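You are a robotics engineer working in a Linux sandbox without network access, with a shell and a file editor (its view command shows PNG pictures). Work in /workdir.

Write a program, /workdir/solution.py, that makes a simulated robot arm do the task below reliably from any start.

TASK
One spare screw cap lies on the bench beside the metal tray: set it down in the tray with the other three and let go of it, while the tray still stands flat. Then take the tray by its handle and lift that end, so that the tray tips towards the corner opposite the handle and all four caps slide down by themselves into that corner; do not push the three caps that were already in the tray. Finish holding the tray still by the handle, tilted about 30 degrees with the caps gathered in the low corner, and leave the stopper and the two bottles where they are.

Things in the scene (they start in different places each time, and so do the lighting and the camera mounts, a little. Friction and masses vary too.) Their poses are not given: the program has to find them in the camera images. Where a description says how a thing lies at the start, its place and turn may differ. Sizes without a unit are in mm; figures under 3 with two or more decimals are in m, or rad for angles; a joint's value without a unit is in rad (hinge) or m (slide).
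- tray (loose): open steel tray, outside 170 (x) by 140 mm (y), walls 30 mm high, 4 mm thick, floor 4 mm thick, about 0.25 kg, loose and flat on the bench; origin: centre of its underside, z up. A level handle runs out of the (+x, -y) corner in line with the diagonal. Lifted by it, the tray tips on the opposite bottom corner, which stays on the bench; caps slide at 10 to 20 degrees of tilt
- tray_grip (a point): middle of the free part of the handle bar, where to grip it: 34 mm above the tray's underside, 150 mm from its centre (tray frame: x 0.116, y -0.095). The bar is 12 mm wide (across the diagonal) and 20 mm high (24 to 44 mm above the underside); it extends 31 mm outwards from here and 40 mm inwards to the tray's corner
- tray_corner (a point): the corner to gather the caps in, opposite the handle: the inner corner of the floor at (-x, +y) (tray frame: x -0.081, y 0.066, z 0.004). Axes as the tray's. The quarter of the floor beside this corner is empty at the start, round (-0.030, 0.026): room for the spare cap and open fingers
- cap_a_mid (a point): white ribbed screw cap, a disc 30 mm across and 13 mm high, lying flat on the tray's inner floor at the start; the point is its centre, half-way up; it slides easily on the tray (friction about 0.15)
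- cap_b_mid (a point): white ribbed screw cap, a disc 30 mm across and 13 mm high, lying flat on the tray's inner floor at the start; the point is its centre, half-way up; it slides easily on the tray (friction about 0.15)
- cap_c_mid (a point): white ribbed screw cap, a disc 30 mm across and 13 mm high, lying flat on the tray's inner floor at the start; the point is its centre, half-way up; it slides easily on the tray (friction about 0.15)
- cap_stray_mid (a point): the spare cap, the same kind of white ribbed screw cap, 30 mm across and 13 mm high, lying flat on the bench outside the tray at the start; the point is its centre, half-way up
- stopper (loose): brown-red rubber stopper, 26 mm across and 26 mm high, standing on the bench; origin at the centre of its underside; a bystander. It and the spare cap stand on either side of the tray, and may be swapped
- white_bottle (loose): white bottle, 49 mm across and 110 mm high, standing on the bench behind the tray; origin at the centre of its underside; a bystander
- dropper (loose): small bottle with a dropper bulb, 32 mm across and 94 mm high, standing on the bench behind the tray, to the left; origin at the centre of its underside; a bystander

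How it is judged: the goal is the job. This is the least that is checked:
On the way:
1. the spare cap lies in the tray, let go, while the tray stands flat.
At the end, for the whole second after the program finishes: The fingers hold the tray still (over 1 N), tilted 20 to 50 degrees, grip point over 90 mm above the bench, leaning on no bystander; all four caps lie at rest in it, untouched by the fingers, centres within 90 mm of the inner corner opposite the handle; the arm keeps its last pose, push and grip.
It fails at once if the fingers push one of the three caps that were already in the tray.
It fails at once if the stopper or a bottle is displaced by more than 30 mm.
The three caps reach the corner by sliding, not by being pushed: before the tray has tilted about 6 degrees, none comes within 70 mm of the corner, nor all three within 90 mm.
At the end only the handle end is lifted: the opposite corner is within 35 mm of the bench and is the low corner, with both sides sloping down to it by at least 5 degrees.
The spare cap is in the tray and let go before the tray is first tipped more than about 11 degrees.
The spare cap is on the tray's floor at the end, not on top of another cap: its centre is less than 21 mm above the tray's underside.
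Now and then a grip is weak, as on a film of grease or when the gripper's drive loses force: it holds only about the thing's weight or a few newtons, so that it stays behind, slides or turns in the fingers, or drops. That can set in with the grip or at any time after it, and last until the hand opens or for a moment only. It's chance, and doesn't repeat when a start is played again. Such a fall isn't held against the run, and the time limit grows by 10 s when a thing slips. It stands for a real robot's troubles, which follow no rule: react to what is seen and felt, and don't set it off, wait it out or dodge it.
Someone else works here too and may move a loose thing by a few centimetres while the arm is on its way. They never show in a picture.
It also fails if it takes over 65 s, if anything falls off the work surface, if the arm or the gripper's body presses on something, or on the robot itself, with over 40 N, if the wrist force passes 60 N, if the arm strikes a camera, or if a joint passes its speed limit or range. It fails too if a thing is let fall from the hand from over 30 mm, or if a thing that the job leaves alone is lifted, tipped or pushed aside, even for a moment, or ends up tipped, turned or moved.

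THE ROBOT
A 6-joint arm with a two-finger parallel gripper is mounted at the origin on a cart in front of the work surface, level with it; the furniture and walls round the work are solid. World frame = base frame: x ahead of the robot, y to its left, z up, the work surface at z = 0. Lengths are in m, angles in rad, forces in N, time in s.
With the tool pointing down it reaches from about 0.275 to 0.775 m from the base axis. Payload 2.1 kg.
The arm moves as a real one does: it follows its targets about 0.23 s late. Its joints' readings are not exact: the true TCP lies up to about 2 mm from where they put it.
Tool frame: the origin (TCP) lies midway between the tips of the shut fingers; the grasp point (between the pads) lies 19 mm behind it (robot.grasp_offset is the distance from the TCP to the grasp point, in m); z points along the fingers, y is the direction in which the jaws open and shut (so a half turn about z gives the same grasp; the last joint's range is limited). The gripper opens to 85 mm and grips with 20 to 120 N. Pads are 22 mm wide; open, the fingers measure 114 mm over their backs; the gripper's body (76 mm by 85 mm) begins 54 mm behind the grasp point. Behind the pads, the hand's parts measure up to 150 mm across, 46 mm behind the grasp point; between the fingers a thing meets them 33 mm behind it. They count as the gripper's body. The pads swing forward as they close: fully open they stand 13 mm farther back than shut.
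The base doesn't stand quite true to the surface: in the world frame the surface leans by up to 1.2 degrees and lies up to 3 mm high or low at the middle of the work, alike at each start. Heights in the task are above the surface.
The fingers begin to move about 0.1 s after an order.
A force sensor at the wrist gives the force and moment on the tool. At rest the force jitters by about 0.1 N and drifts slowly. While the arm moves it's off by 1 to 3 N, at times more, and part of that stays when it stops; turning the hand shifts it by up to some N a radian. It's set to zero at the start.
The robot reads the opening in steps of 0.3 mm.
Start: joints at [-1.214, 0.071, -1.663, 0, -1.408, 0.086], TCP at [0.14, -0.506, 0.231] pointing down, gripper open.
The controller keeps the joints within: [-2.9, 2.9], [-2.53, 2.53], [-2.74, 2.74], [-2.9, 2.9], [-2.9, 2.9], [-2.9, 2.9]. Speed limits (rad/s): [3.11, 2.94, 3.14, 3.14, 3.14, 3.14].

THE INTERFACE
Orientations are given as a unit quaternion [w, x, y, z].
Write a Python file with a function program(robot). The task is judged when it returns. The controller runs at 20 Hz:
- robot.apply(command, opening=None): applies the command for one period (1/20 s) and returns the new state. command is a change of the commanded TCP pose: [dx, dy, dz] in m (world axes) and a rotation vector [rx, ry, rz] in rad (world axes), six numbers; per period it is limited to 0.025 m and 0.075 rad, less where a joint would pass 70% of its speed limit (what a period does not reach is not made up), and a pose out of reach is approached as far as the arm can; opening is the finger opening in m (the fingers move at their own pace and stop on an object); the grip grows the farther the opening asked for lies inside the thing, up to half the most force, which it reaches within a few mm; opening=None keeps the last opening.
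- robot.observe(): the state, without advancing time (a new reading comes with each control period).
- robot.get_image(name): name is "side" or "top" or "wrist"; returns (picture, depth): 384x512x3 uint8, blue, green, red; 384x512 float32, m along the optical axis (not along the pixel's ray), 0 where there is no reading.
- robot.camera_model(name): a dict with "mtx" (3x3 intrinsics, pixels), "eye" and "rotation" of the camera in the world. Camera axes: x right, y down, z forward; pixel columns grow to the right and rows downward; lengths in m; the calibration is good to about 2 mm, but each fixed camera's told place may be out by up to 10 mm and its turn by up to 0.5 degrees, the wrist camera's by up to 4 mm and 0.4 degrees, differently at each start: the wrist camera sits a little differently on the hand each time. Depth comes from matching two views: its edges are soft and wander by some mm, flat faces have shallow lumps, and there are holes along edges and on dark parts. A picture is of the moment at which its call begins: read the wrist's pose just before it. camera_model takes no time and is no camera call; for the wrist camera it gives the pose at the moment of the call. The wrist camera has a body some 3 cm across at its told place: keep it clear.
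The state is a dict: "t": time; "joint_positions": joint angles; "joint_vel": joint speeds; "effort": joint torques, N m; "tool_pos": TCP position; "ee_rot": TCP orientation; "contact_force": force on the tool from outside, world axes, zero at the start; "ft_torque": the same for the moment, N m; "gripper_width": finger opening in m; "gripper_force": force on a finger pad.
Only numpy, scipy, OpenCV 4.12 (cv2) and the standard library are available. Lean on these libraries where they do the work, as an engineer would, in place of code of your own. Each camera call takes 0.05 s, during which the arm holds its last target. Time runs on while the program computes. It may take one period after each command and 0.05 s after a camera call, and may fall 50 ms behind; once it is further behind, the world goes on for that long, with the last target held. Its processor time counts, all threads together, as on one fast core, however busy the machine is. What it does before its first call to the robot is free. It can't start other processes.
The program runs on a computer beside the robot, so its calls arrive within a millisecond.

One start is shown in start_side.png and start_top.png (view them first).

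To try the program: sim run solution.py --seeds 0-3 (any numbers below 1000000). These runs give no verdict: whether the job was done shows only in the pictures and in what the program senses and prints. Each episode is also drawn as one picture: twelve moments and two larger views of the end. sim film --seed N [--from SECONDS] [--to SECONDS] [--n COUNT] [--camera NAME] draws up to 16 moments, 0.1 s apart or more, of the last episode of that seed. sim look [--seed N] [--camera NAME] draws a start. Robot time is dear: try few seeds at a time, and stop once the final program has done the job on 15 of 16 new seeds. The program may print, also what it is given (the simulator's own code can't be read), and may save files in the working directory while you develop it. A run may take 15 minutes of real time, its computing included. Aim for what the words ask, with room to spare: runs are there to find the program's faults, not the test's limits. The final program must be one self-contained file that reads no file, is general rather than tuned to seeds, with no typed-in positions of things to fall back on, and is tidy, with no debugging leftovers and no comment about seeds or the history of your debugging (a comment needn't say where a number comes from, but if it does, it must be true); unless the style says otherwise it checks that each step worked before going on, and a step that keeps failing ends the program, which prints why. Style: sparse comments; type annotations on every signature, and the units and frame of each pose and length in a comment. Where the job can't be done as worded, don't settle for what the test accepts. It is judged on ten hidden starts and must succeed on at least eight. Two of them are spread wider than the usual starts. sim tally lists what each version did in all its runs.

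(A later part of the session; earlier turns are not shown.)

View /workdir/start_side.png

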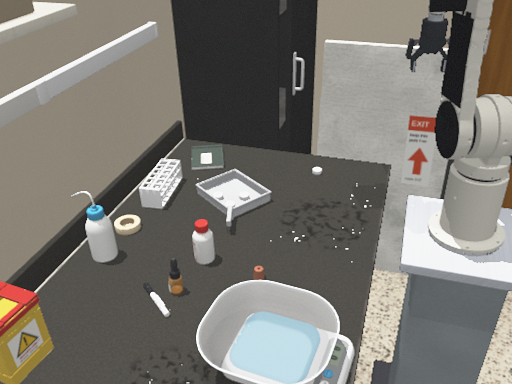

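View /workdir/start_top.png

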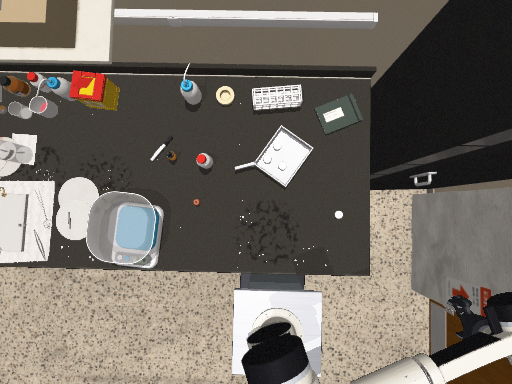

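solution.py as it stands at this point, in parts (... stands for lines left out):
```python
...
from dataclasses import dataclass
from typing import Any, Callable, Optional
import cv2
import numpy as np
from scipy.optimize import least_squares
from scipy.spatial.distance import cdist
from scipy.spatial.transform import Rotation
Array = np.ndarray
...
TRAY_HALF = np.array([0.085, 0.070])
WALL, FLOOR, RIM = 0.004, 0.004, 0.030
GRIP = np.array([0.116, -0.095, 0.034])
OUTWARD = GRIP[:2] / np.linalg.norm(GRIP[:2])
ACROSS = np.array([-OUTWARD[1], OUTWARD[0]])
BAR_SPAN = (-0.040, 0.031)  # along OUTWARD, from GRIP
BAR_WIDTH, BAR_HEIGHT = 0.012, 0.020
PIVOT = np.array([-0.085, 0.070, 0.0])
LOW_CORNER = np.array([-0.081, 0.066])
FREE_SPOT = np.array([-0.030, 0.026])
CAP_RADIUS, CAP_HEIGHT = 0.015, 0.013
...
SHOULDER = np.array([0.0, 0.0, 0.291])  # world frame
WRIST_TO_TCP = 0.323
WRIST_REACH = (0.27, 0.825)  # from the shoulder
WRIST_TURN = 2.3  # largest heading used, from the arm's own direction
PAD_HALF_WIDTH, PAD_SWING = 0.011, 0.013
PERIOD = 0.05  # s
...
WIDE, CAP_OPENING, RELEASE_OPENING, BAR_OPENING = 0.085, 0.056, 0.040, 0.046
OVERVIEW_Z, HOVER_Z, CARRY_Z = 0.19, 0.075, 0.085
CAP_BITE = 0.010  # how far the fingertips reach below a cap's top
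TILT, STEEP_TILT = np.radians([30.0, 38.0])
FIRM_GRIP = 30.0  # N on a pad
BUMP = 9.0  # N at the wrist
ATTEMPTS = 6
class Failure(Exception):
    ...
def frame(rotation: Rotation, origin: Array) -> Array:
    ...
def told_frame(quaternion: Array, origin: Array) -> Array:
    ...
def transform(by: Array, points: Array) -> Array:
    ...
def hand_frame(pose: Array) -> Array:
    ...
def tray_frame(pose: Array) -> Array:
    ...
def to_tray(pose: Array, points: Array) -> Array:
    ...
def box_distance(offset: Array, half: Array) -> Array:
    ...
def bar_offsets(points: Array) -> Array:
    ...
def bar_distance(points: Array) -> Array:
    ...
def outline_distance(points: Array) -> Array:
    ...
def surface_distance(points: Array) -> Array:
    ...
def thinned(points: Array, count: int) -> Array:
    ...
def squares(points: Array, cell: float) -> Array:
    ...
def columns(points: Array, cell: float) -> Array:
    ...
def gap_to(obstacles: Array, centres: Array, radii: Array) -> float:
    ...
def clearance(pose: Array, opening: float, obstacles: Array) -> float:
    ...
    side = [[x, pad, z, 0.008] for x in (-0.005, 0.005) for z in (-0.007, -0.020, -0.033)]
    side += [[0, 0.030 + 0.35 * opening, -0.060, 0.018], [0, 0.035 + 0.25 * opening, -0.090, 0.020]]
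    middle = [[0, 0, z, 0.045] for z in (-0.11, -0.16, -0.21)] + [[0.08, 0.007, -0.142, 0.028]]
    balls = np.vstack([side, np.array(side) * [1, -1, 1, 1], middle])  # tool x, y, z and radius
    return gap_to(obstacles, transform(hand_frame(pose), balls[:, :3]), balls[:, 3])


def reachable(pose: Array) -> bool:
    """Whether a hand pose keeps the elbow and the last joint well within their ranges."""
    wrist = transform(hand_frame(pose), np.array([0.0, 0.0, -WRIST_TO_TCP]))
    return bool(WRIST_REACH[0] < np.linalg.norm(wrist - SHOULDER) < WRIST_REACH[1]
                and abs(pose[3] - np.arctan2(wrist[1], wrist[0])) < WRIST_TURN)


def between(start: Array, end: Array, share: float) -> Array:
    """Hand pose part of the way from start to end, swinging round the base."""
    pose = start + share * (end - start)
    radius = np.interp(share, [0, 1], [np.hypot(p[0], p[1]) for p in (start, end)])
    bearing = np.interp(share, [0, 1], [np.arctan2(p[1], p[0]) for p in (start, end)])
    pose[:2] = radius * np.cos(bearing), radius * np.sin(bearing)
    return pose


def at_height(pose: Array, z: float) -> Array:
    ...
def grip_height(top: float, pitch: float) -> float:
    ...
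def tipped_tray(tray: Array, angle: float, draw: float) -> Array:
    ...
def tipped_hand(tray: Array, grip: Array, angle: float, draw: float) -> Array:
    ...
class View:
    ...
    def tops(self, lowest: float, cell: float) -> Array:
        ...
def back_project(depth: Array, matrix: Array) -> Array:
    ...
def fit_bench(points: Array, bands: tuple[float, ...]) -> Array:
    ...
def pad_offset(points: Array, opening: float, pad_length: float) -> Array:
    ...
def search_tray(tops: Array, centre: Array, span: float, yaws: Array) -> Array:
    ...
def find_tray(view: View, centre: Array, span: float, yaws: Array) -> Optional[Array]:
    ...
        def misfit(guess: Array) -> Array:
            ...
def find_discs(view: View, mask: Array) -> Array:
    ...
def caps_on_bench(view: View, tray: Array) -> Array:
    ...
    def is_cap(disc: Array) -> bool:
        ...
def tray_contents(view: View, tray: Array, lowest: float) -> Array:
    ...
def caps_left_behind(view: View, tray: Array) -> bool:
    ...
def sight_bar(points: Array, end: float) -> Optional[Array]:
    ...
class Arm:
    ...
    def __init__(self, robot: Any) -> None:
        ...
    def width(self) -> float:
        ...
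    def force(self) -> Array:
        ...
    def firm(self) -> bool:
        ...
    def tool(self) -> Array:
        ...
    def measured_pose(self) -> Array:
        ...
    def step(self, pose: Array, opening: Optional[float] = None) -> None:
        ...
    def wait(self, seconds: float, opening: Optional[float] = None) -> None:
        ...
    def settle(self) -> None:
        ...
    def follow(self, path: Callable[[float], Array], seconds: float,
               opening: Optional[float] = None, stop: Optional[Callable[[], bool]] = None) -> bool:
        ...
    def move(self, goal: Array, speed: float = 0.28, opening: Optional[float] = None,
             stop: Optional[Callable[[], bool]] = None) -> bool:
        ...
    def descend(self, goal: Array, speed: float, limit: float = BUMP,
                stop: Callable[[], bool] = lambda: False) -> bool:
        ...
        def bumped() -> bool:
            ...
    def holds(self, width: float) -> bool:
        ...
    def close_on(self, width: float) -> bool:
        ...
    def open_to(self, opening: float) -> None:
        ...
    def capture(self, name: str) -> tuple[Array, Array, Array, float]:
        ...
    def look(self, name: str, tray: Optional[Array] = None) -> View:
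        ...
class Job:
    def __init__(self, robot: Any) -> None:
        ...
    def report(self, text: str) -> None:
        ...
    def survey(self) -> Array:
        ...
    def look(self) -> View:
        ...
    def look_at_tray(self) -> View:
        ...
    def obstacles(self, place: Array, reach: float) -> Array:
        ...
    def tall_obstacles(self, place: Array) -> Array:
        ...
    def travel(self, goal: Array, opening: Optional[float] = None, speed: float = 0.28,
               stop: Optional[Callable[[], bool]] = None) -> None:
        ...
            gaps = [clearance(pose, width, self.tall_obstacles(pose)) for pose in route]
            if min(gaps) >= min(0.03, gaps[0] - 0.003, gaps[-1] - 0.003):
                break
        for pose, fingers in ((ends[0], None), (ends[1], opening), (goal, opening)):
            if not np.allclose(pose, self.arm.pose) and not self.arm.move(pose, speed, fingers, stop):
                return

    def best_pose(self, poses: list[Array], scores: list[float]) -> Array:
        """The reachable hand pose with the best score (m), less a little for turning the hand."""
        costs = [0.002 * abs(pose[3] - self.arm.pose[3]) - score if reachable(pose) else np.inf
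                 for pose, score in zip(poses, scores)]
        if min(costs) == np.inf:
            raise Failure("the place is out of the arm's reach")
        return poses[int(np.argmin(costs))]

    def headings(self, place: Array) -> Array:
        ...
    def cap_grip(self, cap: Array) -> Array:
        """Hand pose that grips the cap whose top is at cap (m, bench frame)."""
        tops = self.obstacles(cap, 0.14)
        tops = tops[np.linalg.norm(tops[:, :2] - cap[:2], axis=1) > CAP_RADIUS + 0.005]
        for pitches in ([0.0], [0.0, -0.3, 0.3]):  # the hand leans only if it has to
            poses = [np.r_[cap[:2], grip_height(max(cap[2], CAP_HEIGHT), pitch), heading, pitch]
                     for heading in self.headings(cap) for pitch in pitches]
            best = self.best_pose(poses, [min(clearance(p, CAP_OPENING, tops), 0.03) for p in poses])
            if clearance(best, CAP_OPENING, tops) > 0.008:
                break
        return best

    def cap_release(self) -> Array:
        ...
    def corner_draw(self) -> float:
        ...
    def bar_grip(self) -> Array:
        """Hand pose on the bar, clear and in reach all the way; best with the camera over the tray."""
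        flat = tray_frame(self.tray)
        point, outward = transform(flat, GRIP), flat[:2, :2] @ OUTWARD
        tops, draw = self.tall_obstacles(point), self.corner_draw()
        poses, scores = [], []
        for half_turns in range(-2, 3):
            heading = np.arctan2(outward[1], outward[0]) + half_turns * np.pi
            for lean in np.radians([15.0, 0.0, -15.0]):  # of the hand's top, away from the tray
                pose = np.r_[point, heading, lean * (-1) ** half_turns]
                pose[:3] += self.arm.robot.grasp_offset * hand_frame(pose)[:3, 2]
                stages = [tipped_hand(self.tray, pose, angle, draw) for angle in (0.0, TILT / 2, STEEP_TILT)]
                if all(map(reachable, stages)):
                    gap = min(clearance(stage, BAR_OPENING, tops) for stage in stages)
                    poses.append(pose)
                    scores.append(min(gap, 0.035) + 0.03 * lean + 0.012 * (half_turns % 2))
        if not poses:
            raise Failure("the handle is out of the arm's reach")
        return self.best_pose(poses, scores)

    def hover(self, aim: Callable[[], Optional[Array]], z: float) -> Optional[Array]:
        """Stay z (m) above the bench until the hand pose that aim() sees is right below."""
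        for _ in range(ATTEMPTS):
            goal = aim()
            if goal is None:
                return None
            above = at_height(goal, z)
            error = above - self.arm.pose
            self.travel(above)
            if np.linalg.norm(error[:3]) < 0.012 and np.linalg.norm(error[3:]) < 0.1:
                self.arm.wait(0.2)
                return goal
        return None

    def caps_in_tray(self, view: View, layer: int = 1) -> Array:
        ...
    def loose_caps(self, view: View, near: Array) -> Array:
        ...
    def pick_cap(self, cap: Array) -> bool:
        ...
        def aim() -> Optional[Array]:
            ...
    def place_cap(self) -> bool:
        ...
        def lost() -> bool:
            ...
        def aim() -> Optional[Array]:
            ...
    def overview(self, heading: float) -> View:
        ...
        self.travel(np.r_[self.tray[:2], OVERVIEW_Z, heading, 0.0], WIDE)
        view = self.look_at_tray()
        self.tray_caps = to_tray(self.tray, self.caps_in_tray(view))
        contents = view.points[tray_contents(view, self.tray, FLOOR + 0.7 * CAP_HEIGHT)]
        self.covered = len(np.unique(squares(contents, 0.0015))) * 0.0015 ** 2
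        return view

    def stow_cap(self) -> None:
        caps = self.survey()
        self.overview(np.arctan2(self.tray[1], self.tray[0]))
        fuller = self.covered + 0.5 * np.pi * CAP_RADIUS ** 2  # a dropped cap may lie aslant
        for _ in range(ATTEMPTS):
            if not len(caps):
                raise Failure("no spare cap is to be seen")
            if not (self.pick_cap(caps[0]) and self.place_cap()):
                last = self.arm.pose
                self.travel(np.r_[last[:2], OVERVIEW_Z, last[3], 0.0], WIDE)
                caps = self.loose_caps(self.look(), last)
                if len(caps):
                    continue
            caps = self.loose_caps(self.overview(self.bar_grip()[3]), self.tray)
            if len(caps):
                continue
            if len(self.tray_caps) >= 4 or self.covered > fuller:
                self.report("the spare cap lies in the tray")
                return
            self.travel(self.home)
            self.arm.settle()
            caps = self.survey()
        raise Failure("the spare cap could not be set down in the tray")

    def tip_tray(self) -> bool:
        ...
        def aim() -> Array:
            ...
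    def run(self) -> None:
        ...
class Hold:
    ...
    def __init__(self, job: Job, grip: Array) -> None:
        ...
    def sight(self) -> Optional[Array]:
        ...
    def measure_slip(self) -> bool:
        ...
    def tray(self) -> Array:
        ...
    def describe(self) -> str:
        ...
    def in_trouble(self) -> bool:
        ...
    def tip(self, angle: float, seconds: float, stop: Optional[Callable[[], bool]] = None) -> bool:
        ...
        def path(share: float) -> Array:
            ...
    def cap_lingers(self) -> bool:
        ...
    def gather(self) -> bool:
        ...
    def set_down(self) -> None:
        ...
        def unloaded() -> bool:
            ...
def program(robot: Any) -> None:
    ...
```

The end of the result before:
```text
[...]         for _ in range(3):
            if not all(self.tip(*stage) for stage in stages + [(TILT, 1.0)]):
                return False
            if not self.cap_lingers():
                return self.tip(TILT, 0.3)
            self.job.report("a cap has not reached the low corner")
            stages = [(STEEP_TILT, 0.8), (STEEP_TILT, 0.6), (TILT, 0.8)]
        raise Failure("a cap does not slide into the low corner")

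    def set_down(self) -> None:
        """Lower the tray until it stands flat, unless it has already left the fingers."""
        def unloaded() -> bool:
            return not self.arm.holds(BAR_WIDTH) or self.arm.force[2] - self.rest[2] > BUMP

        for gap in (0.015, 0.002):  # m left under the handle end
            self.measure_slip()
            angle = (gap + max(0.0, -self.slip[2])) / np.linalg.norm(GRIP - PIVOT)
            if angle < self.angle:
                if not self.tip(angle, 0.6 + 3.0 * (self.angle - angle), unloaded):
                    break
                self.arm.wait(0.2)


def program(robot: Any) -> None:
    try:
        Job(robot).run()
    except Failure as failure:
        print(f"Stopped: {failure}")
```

```bash
cd /workdir; python3 - <<'E'
s=open('solution.py').read()
def rep(a,b):
    global s
    assert s.count(a)==1,a
    s=s.replace(a,b)
rep('''            caps = self.loose_caps(self.overview(self.bar_grip()[3]), self.tray)
            if len(caps):
                continue
            if len(self.tray_caps) >= 4 or self.covered > fuller:
                self.report("the spare cap lies in the tray")
                return
            self.travel(self.home)
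            self.arm.settle()
            caps = self.survey()
''','''            view = self.overview(self.bar_grip()[3])
            stacked = len(self.caps_in_tray(view, 2)) > 0
            if not stacked and (len(self.tray_caps) >= 4 or self.covered > fuller):
                self.report(f"{len(self.tray_caps)} caps seen lying in the tray")
                return
            caps = self.loose_caps(view, self.tray)
            if not len(caps):
                self.travel(self.home)
                self.arm.settle()
                caps = self.survey()
''')
rep('''    def stow_cap(self) -> None:
''','''    def stow_cap(self) -> None:
        """Bring the spare cap into the tray, finding it again whenever it is lost."""
''')
rep('''                stages = [tipped_hand(self.tray, pose, angle, draw) for angle in (0.0, TILT / 2, STEEP_TILT)]
''','''                stages = [tipped_hand(self.tray, pose, angle, draw)
                          for angle in (0.0, TILT / 2, STEEP_TILT)]
''')
open('solution.py','w').write(s)
E
sim run solution.py --seeds 2000-2007
```

```text
seed 2000: ran (28.0 s, 0.1 s of it while the program computed)
  peaks (forces smoothed over 0.04 s; joint_speed as a share of its limit): {'wrist_N': 17.43, 'joint_speed': 0.42}; upsets: ['cap_stray was moved 18 mm at 4.0 s']
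  printed:
     17.8 s: 4 caps seen lying in the tray
     26.7 s: holding the tray at 30 degrees, grip point 160 mm up, 61 N on a pad
seed 2001: ran (26.34 s, 0.09 s of it while the program computed)
  peaks (forces smoothed over 0.04 s; joint_speed as a share of its limit): {'wrist_N': 17.61, 'joint_speed': 0.43}
  printed:
     16.0 s: 4 caps seen lying in the tray
     25.0 s: holding the tray at 30 degrees, grip point 160 mm up, 61 N on a pad
seed 2002: ran (33.57 s, 0.17 s of it while the program computed)
  peaks (forces smoothed over 0.04 s; joint_speed as a share of its limit): {'wrist_N': 13.52, 'joint_speed': 0.45}
  printed:
      8.1 s: no firm grip on the spare cap
     23.4 s: 4 caps seen lying in the tray
     32.3 s: holding the tray at 30 degrees, grip point 160 mm up, 61 N on a pad
seed 2003: ran (28.12 s, 0.07 s of it while the program computed)
  peaks (forces smoothed over 0.04 s; joint_speed as a share of its limit): {'wrist_N': 15.62, 'joint_speed': 0.38}
  printed:
     17.9 s: 4 caps seen lying in the tray
     26.8 s: holding the tray at 30 degrees, grip point 160 mm up, 61 N on a pad
seed 2004: ran (26.66 s, 0.11 s of it while the program computed)
  peaks (forces smoothed over 0.04 s; joint_speed as a share of its limit): {'wrist_N': 16.4, 'joint_speed': 0.51}; upsets: ['cap_stray was moved 35 mm at 1.4 s']
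  printed:
     16.5 s: 4 caps seen lying in the tray
     25.4 s: holding the tray at 30 degrees, grip point 159 mm up, 61 N on a pad
seed 2005: ran (26.17 s, 0.07 s of it while the program computed)
  peaks (forces smoothed over 0.04 s; joint_speed as a share of its limit): {'wrist_N': 19.75, 'joint_speed': 0.52}; upsets: ['cap_stray was moved 27 mm at 3.8 s']
  printed:
     15.9 s: 4 caps seen lying in the tray
     24.9 s: holding the tray at 30 degrees, grip point 160 mm up, 61 N on a pad
seed 2006: ran (28.28 s, 0.28 s of it while the program computed)
  peaks (forces smoothed over 0.04 s; joint_speed as a share of its limit): {'wrist_N': 12.9, 'joint_speed': 0.42}; upsets: ['cap_stray was moved 24 mm at 3.6 s']
  printed:
     18.0 s: 4 caps seen lying in the tray
     27.0 s: holding the tray at 30 degrees, grip point 159 mm up, 61 N on a pad
seed 2007: ran (38.81 s, 0.11 s of it while the program computed)
  peaks (forces smoothed over 0.04 s; joint_speed as a share of its limit): {'wrist_N': 16.23, 'joint_speed': 0.46}; upsets: ['cap_stray was moved 34 mm at 4.6 s']
  printed:
     22.9 s: 4 caps seen lying in the tray
     37.5 s: holding the tray at 30 degrees, grip point 160 mm up, 61 N on a pad
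seed 2000 drawn, picture: /workdir/pics/film_34_2000.png
seed 2001 drawn, picture: /workdir/pics/film_34_2001.png
seed 2002 drawn, picture: /workdir/pics/film_34_2002.png
seed 2003 drawn, picture: /workdir/pics/film_34_2003.png
seed 2004 drawn, picture: /workdir/pics/film_34_2004.png
seed 2005 drawn, picture: /workdir/pics/film_34_2005.png
seed 2006 drawn, picture: /workdir/pics/film_34_2006.png
seed 2007 drawn, picture: /workdir/pics/film_34_2007.png
8 run
```

```bash
cd /workdir; cat > fin.py <<'E'
import cv2,numpy as np,sys,glob
T=[]
for s in sys.argv[1:]:
    im=cv2.imread(sorted(glob.glob(f'pics/film_*_{s}.png'))[-1])
    side=lambda x,y:cv2.resize(im[y+55:y+185,x+60:x+215],(405,340),interpolation=cv2.INTER_CUBIC)
    t=np.hstack([side(0,0)[:, :],side(900,450),cv2.resize(im[760:1010,780:1040],(354,340),interpolation=cv2.INTER_CUBIC)])
    t=cv2.resize(t,None,fx=.85,fy=.85,interpolation=cv2.INTER_AREA);cv2.putText(t,s,(5,22),0,0.8,(0,255,255),2);T.append(t)
cv2.imwrite('m.png',np.vstack([np.hstack(T[i:i+2]) for i in range(0,len(T),2)]))
E
python3 fin.py $(seq 2000 2007); sim film --seed 2007 --from 22 --to 34 --n 16 --camera top
```

View /workdir/m.png

View /workdir/pics/film_34_2007.png

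```text
picture: /workdir/pics/part_1_2007.png
```

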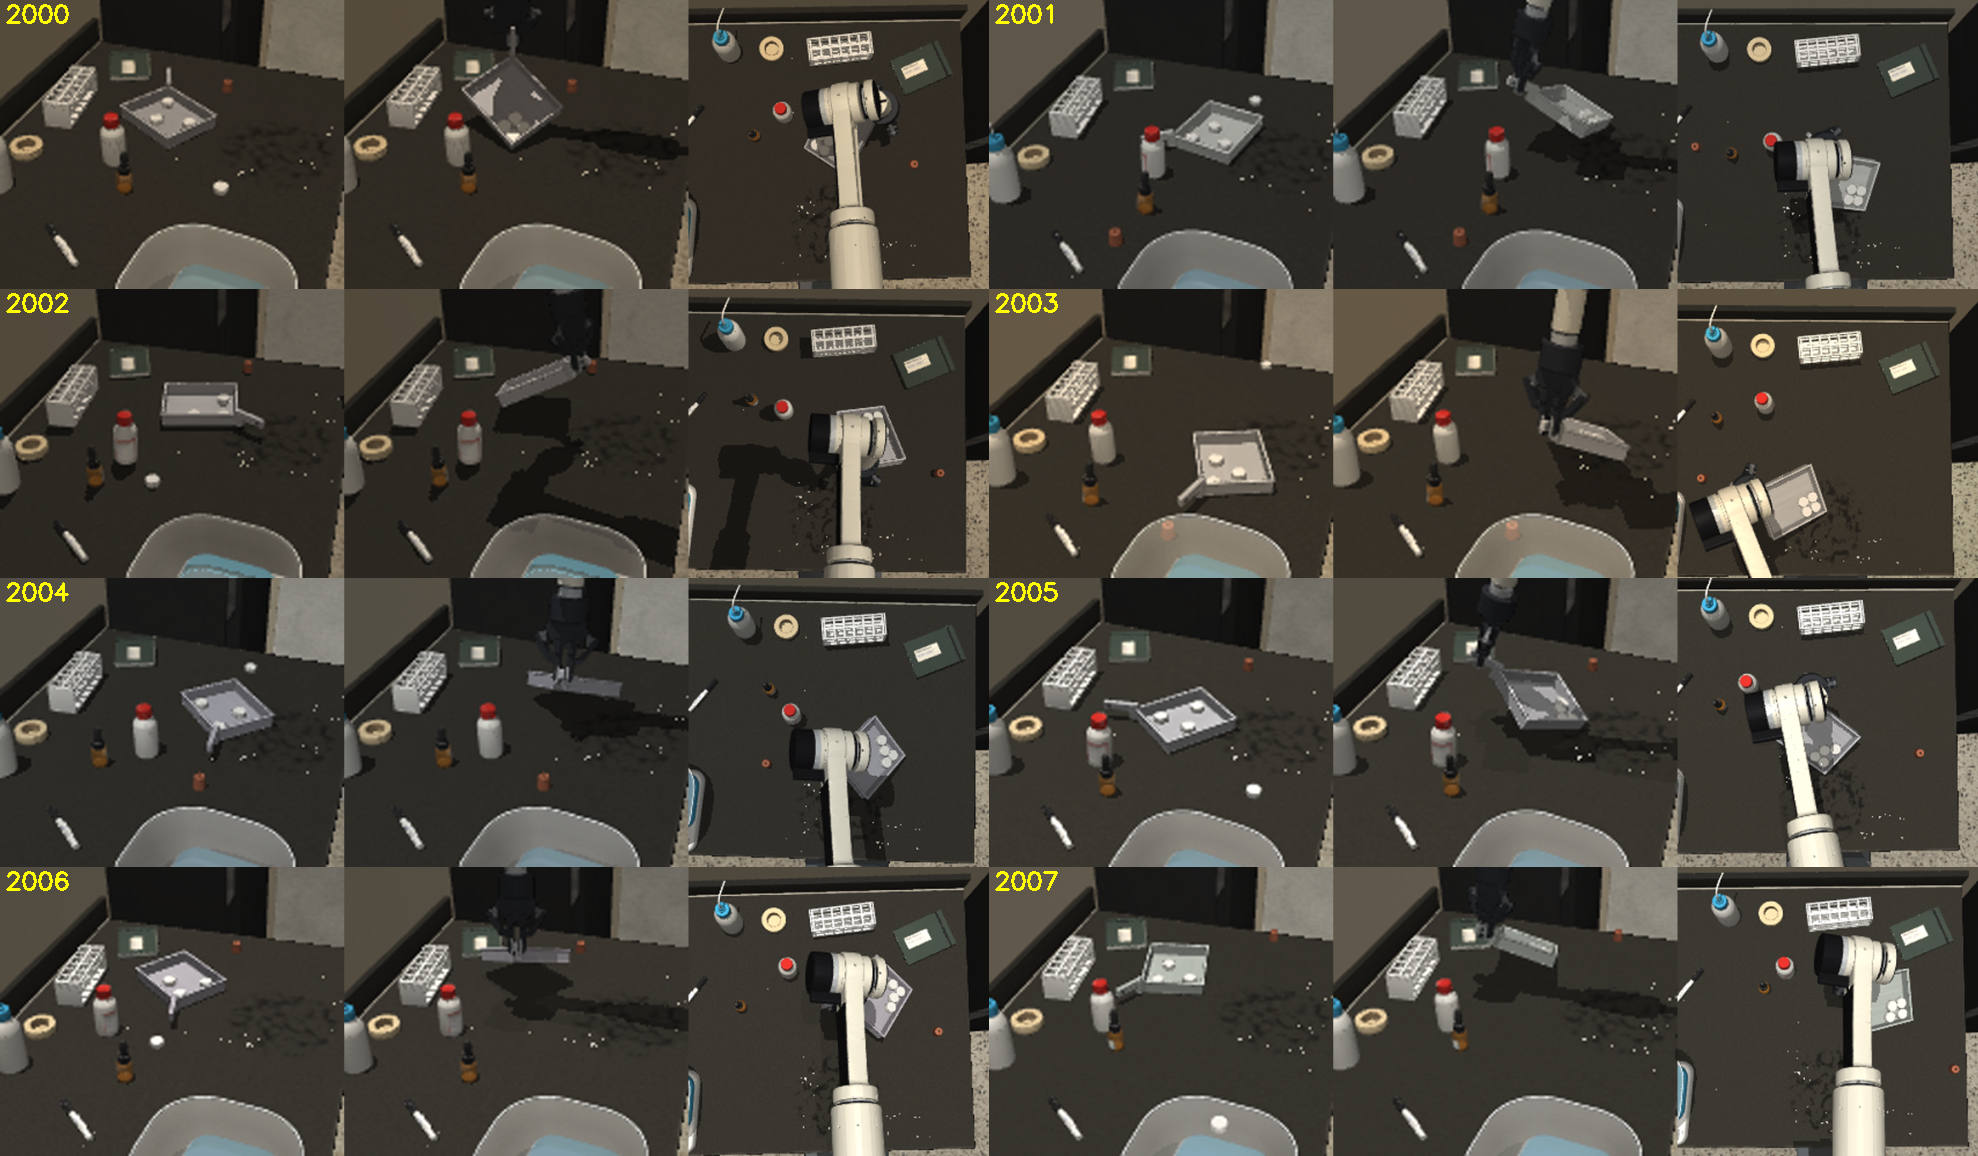

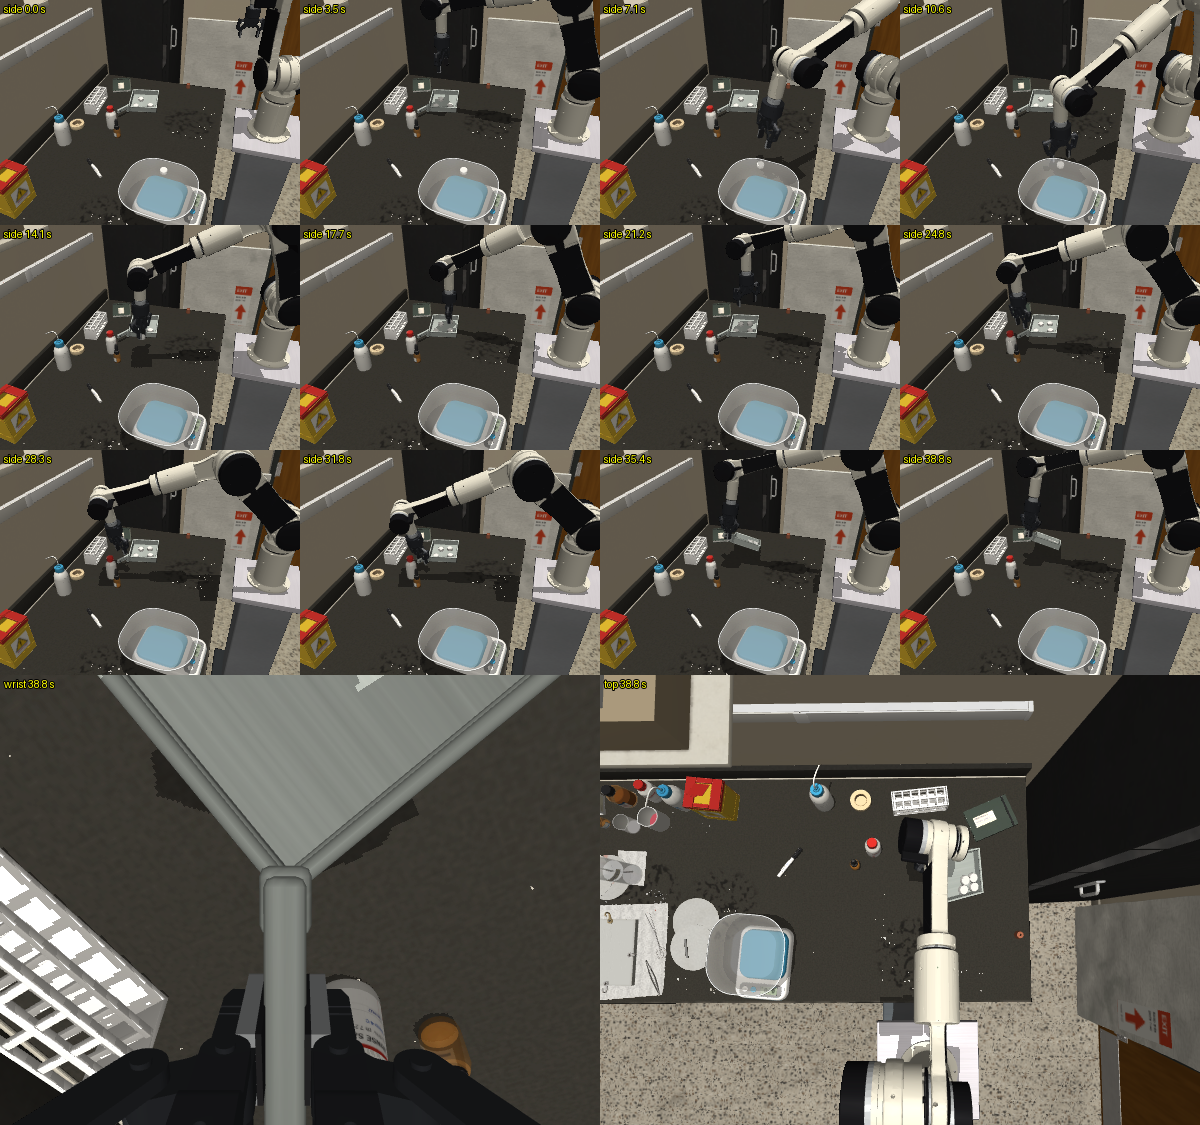

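```bash
cd /workdir; sim run dev.py --seeds 2007 | cut -c1-150 | grep -v "descend"
```

```text
seed 2007: ran (35.28 s, 0.23 s of it while the program computed)
  peaks (forces smoothed over 0.04 s; joint_speed as a share of its limit): {'wrist_N': 16.2, 'joint_speed': 0.46}; upsets: ['cap_stray was moved 34 m
  printed:
        survey (array([ 0.6185, -0.0631,  1.7772]), array([[0.3953, 0.3828, 0.0134]]), [], array([ 0.0009, -0.0027, -0.001 ]))
        look_at_tray (3.32, array([ 0.6185, -0.0672,  1.7722]), array([-0.0026,  0.0115,  0.9999,  0.0007]))
        overview (3, 2.98, [[-0.021, -0.02], [0.045, -0.037], [0.036, 0.035]])
        cap_grip (array([ 0.3953,  0.3828,  0.006 ,  1.4691, -0.3   ]), 0.032)
        loose_caps (5.72, [[0.416, 0.356, 0.0128]], array([ 0.0013,  0.0169,  0.9999, -0.0006]))
        cap_grip (array([ 0.416 ,  0.356 ,  0.003 , -0.8871,  0.    ]), 0.024)
        loose_caps (9.43, [[0.4164, 0.353, 0.0127]], array([-0.0062,  0.0143,  0.9999,  0.0031]))
        cap_grip (array([ 0.4164,  0.353 ,  0.003 , -0.8871,  0.    ]), 0.03)
        cap_release (array([ 0.599 , -0.1018,  0.007 ,  0.1601,  0.    ]), 0.154)
        look_at_tray (15.57, array([ 0.6186, -0.0673,  1.7743]), array([-0.0012,  0.0116,  0.9999, -0.0005]))
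        cap_release (array([ 0.5992, -0.1019,  0.007 ,  0.1601,  0.    ]), 0.154)
        bar_grip (array([ 0.686 ,  0.0612,  0.0159, -2.0535, -0.2618]), 0.03, 0.0)
        look_at_tray (22.98, array([ 0.6164, -0.0667,  1.7745]), array([-0.0063,  0.0178,  0.9998,  0.0034]))
        overview (4, 4.01, [[-0.031, 0.027], [-0.021, -0.02], [0.036, 0.035], [0.046, -0.037]])
     23.0 s: 4 caps seen lying in the tray
        bar_grip (array([ 0.6837,  0.0618,  0.0159, -2.0533, -0.2618]), 0.03, 0.0)
        look_at_tray (24.43, array([ 0.6177, -0.0641,  1.7715]), array([-0.0065,  0.018 ,  0.9998,  0.003 ]))
        bar_grip (array([ 0.6877,  0.0685,  0.0153, -2.0563, -0.    ]), 0.05, 0.0)
        look_at_tray (25.38, array([ 0.6175, -0.065 ,  1.7719]), array([-0.0066,  0.0178,  0.9998,  0.0032]))
        bar_grip (array([ 0.6851,  0.0634,  0.0159, -2.0559, -0.2618]), 0.028, 0.0)
        look_at_tray (26.32, array([ 0.6178, -0.0642,  1.7711]), array([-0.0064,  0.0179,  0.9998,  0.0029]))
        bar_grip (array([ 0.6855,  0.0641,  0.0159, -2.0566, -0.2618]), 0.027, 0.0)
     33.9 s: holding the tray at 30 degrees, grip point 160 mm up, 61 N on a pad
    saved 45823
seed 2007 drawn, picture: /workdir/pics/film_35_2007.png
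1 run
```

```bash
cd /workdir; python3 - <<'E'
s=open('solution.py').read()
def rep(a,b):
    global s
    assert s.count(a)==1,a
    s=s.replace(a,b)
def cut(a,b,new):
    global s
    i=s.index(a);j=s.index(b,i);s=s[:i]+new+s[j:]
cut("def reachable","def between",'''def reachable(pose: Array, lenient: bool) -> bool:
    """Whether a hand pose keeps the elbow and the last joint well within their ranges."""
    wrist = transform(hand_frame(pose), np.array([0.0, 0.0, -WRIST_TO_TCP]))
    stretch = abs(np.linalg.norm(wrist - SHOULDER) - np.mean(WRIST_REACH))
    turn = abs(pose[3] - np.arctan2(wrist[1], wrist[0]))
    return bool(stretch < np.ptp(WRIST_REACH) / 2 + 0.008 * lenient and turn < WRIST_TURN + 0.1 * lenient)


''')
cut("    def best_pose","        if min(costs)",'''    def turned_for(self, pose: Array) -> bool:
        """Whether the hand already has this hand pose's heading and pitch."""
        return bool(np.linalg.norm(pose[3:] - self.arm.pose[3:]) < 0.1)

    def best_pose(self, poses: list[Array], scores: list[float]) -> Array:
        """The reachable hand pose with the best score (m), favouring the hand's present turn."""
        costs = [0.002 * abs(pose[3] - self.arm.pose[3]) - 0.004 * self.turned_for(pose) - score
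                 if reachable(pose, self.turned_for(pose)) else np.inf
                 for pose, score in zip(poses, scores)]
''')
rep("if all(map(reachable, stages)):","if all(reachable(stage, self.turned_for(pose)) for stage in stages):")
rep('''            error = above - self.arm.pose
            self.travel(above)
            if np.linalg.norm(error[:3]) < 0.012 and np.linalg.norm(error[3:]) < 0.1:
''','''            close = np.linalg.norm(above[:3] - self.arm.pose[:3]) < 0.012 and self.turned_for(above)
            self.travel(above)
            if close:
''')
rep('''        for pitches in ([0.0], [0.0, -0.3, 0.3]):  # the hand leans only if it has to
''','''        for pitches, enough in (([0.0], 0.008), ([0.0, -0.3, 0.3], 0.0)):  # lean only if need be
''') if False else None
open('solution.py','w').write(s)
E
python3 -m pyflakes solution.py; sim run solution.py --seeds 3000-3007 | grep -v drawn;  python3 fin.py $(seq 3000 3007)
```

View /workdir/m.png

```text
seed 3000: ran (27.9 s, 0.1 s of it while the program computed)
  peaks (forces smoothed over 0.04 s; joint_speed as a share of its limit): {'wrist_N': 15.5, 'joint_speed': 0.42}; upsets: ['cap_stray was moved 17 mm at 1.7 s']
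  printed:
     17.4 s: 4 caps seen lying in the tray
     26.6 s: holding the tray at 30 degrees, grip point 160 mm up, 61 N on a pad
seed 3001: ran (27.88 s, 0.08 s of it while the program computed)
  peaks (forces smoothed over 0.04 s; joint_speed as a share of its limit): {'wrist_N': 17.0, 'joint_speed': 0.43}
  printed:
     17.7 s: 4 caps seen lying in the tray
     26.6 s: holding the tray at 30 degrees, grip point 160 mm up, 61 N on a pad
seed 3002: ran (25.97 s, 0.12 s of it while the program computed)
  peaks (forces smoothed over 0.04 s; joint_speed as a share of its limit): {'wrist_N': 19.85, 'joint_speed': 0.51}
  printed:
     15.7 s: 4 caps seen lying in the tray
     24.7 s: holding the tray at 30 degrees, grip point 160 mm up, 61 N on a pad
seed 3003: ran (27.5 s, 0.1 s of it while the program computed)
  peaks (forces smoothed over 0.04 s; joint_speed as a share of its limit): {'wrist_N': 19.57, 'joint_speed': 0.4}
  printed:
     17.3 s: 4 caps seen lying in the tray
     26.2 s: holding the tray at 30 degrees, grip point 160 mm up, 61 N on a pad
seed 3004: ran (27.0 s, 0.15 s of it while the program computed)
  peaks (forces smoothed over 0.04 s; joint_speed as a share of its limit): {'wrist_N': 13.17, 'joint_speed': 0.37}
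  printed:
     16.9 s: 4 caps seen lying in the tray
     25.7 s: holding the tray at 30 degrees, grip point 160 mm up, 61 N on a pad
seed 3005: ran (28.22 s, 0.07 s of it while the program computed)
  peaks (forces smoothed over 0.04 s; joint_speed as a share of its limit): {'wrist_N': 15.41, 'joint_speed': 0.5}; upsets: ['cap_stray was moved 35 mm at 4.0 s']
  printed:
     18.0 s: 4 caps seen lying in the tray
     26.9 s: holding the tray at 30 degrees, grip point 160 mm up, 61 N on a pad
seed 3006: ran (32.54 s, 0.14 s of it while the program computed)
  peaks (forces smoothed over 0.04 s; joint_speed as a share of its limit): {'wrist_N': 13.27, 'joint_speed': 0.36}; upsets: ['cap_stray was moved 27 mm at 4.1 s']
  printed:
     18.3 s: 4 caps seen lying in the tray
     31.2 s: holding the tray at 30 degrees, grip point 160 mm up, 61 N on a pad
seed 3007: ran (28.18 s, 0.13 s of it while the program computed)
  peaks (forces smoothed over 0.04 s; joint_speed as a share of its limit): {'wrist_N': 16.59, 'joint_speed': 0.42}; upsets: ['cap_stray was moved 22 mm at 4.4 s']
  printed:
     18.0 s: 4 caps seen lying in the tray
     26.9 s: holding the tray at 30 degrees, grip point 160 mm up, 61 N on a pad
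8 run
```

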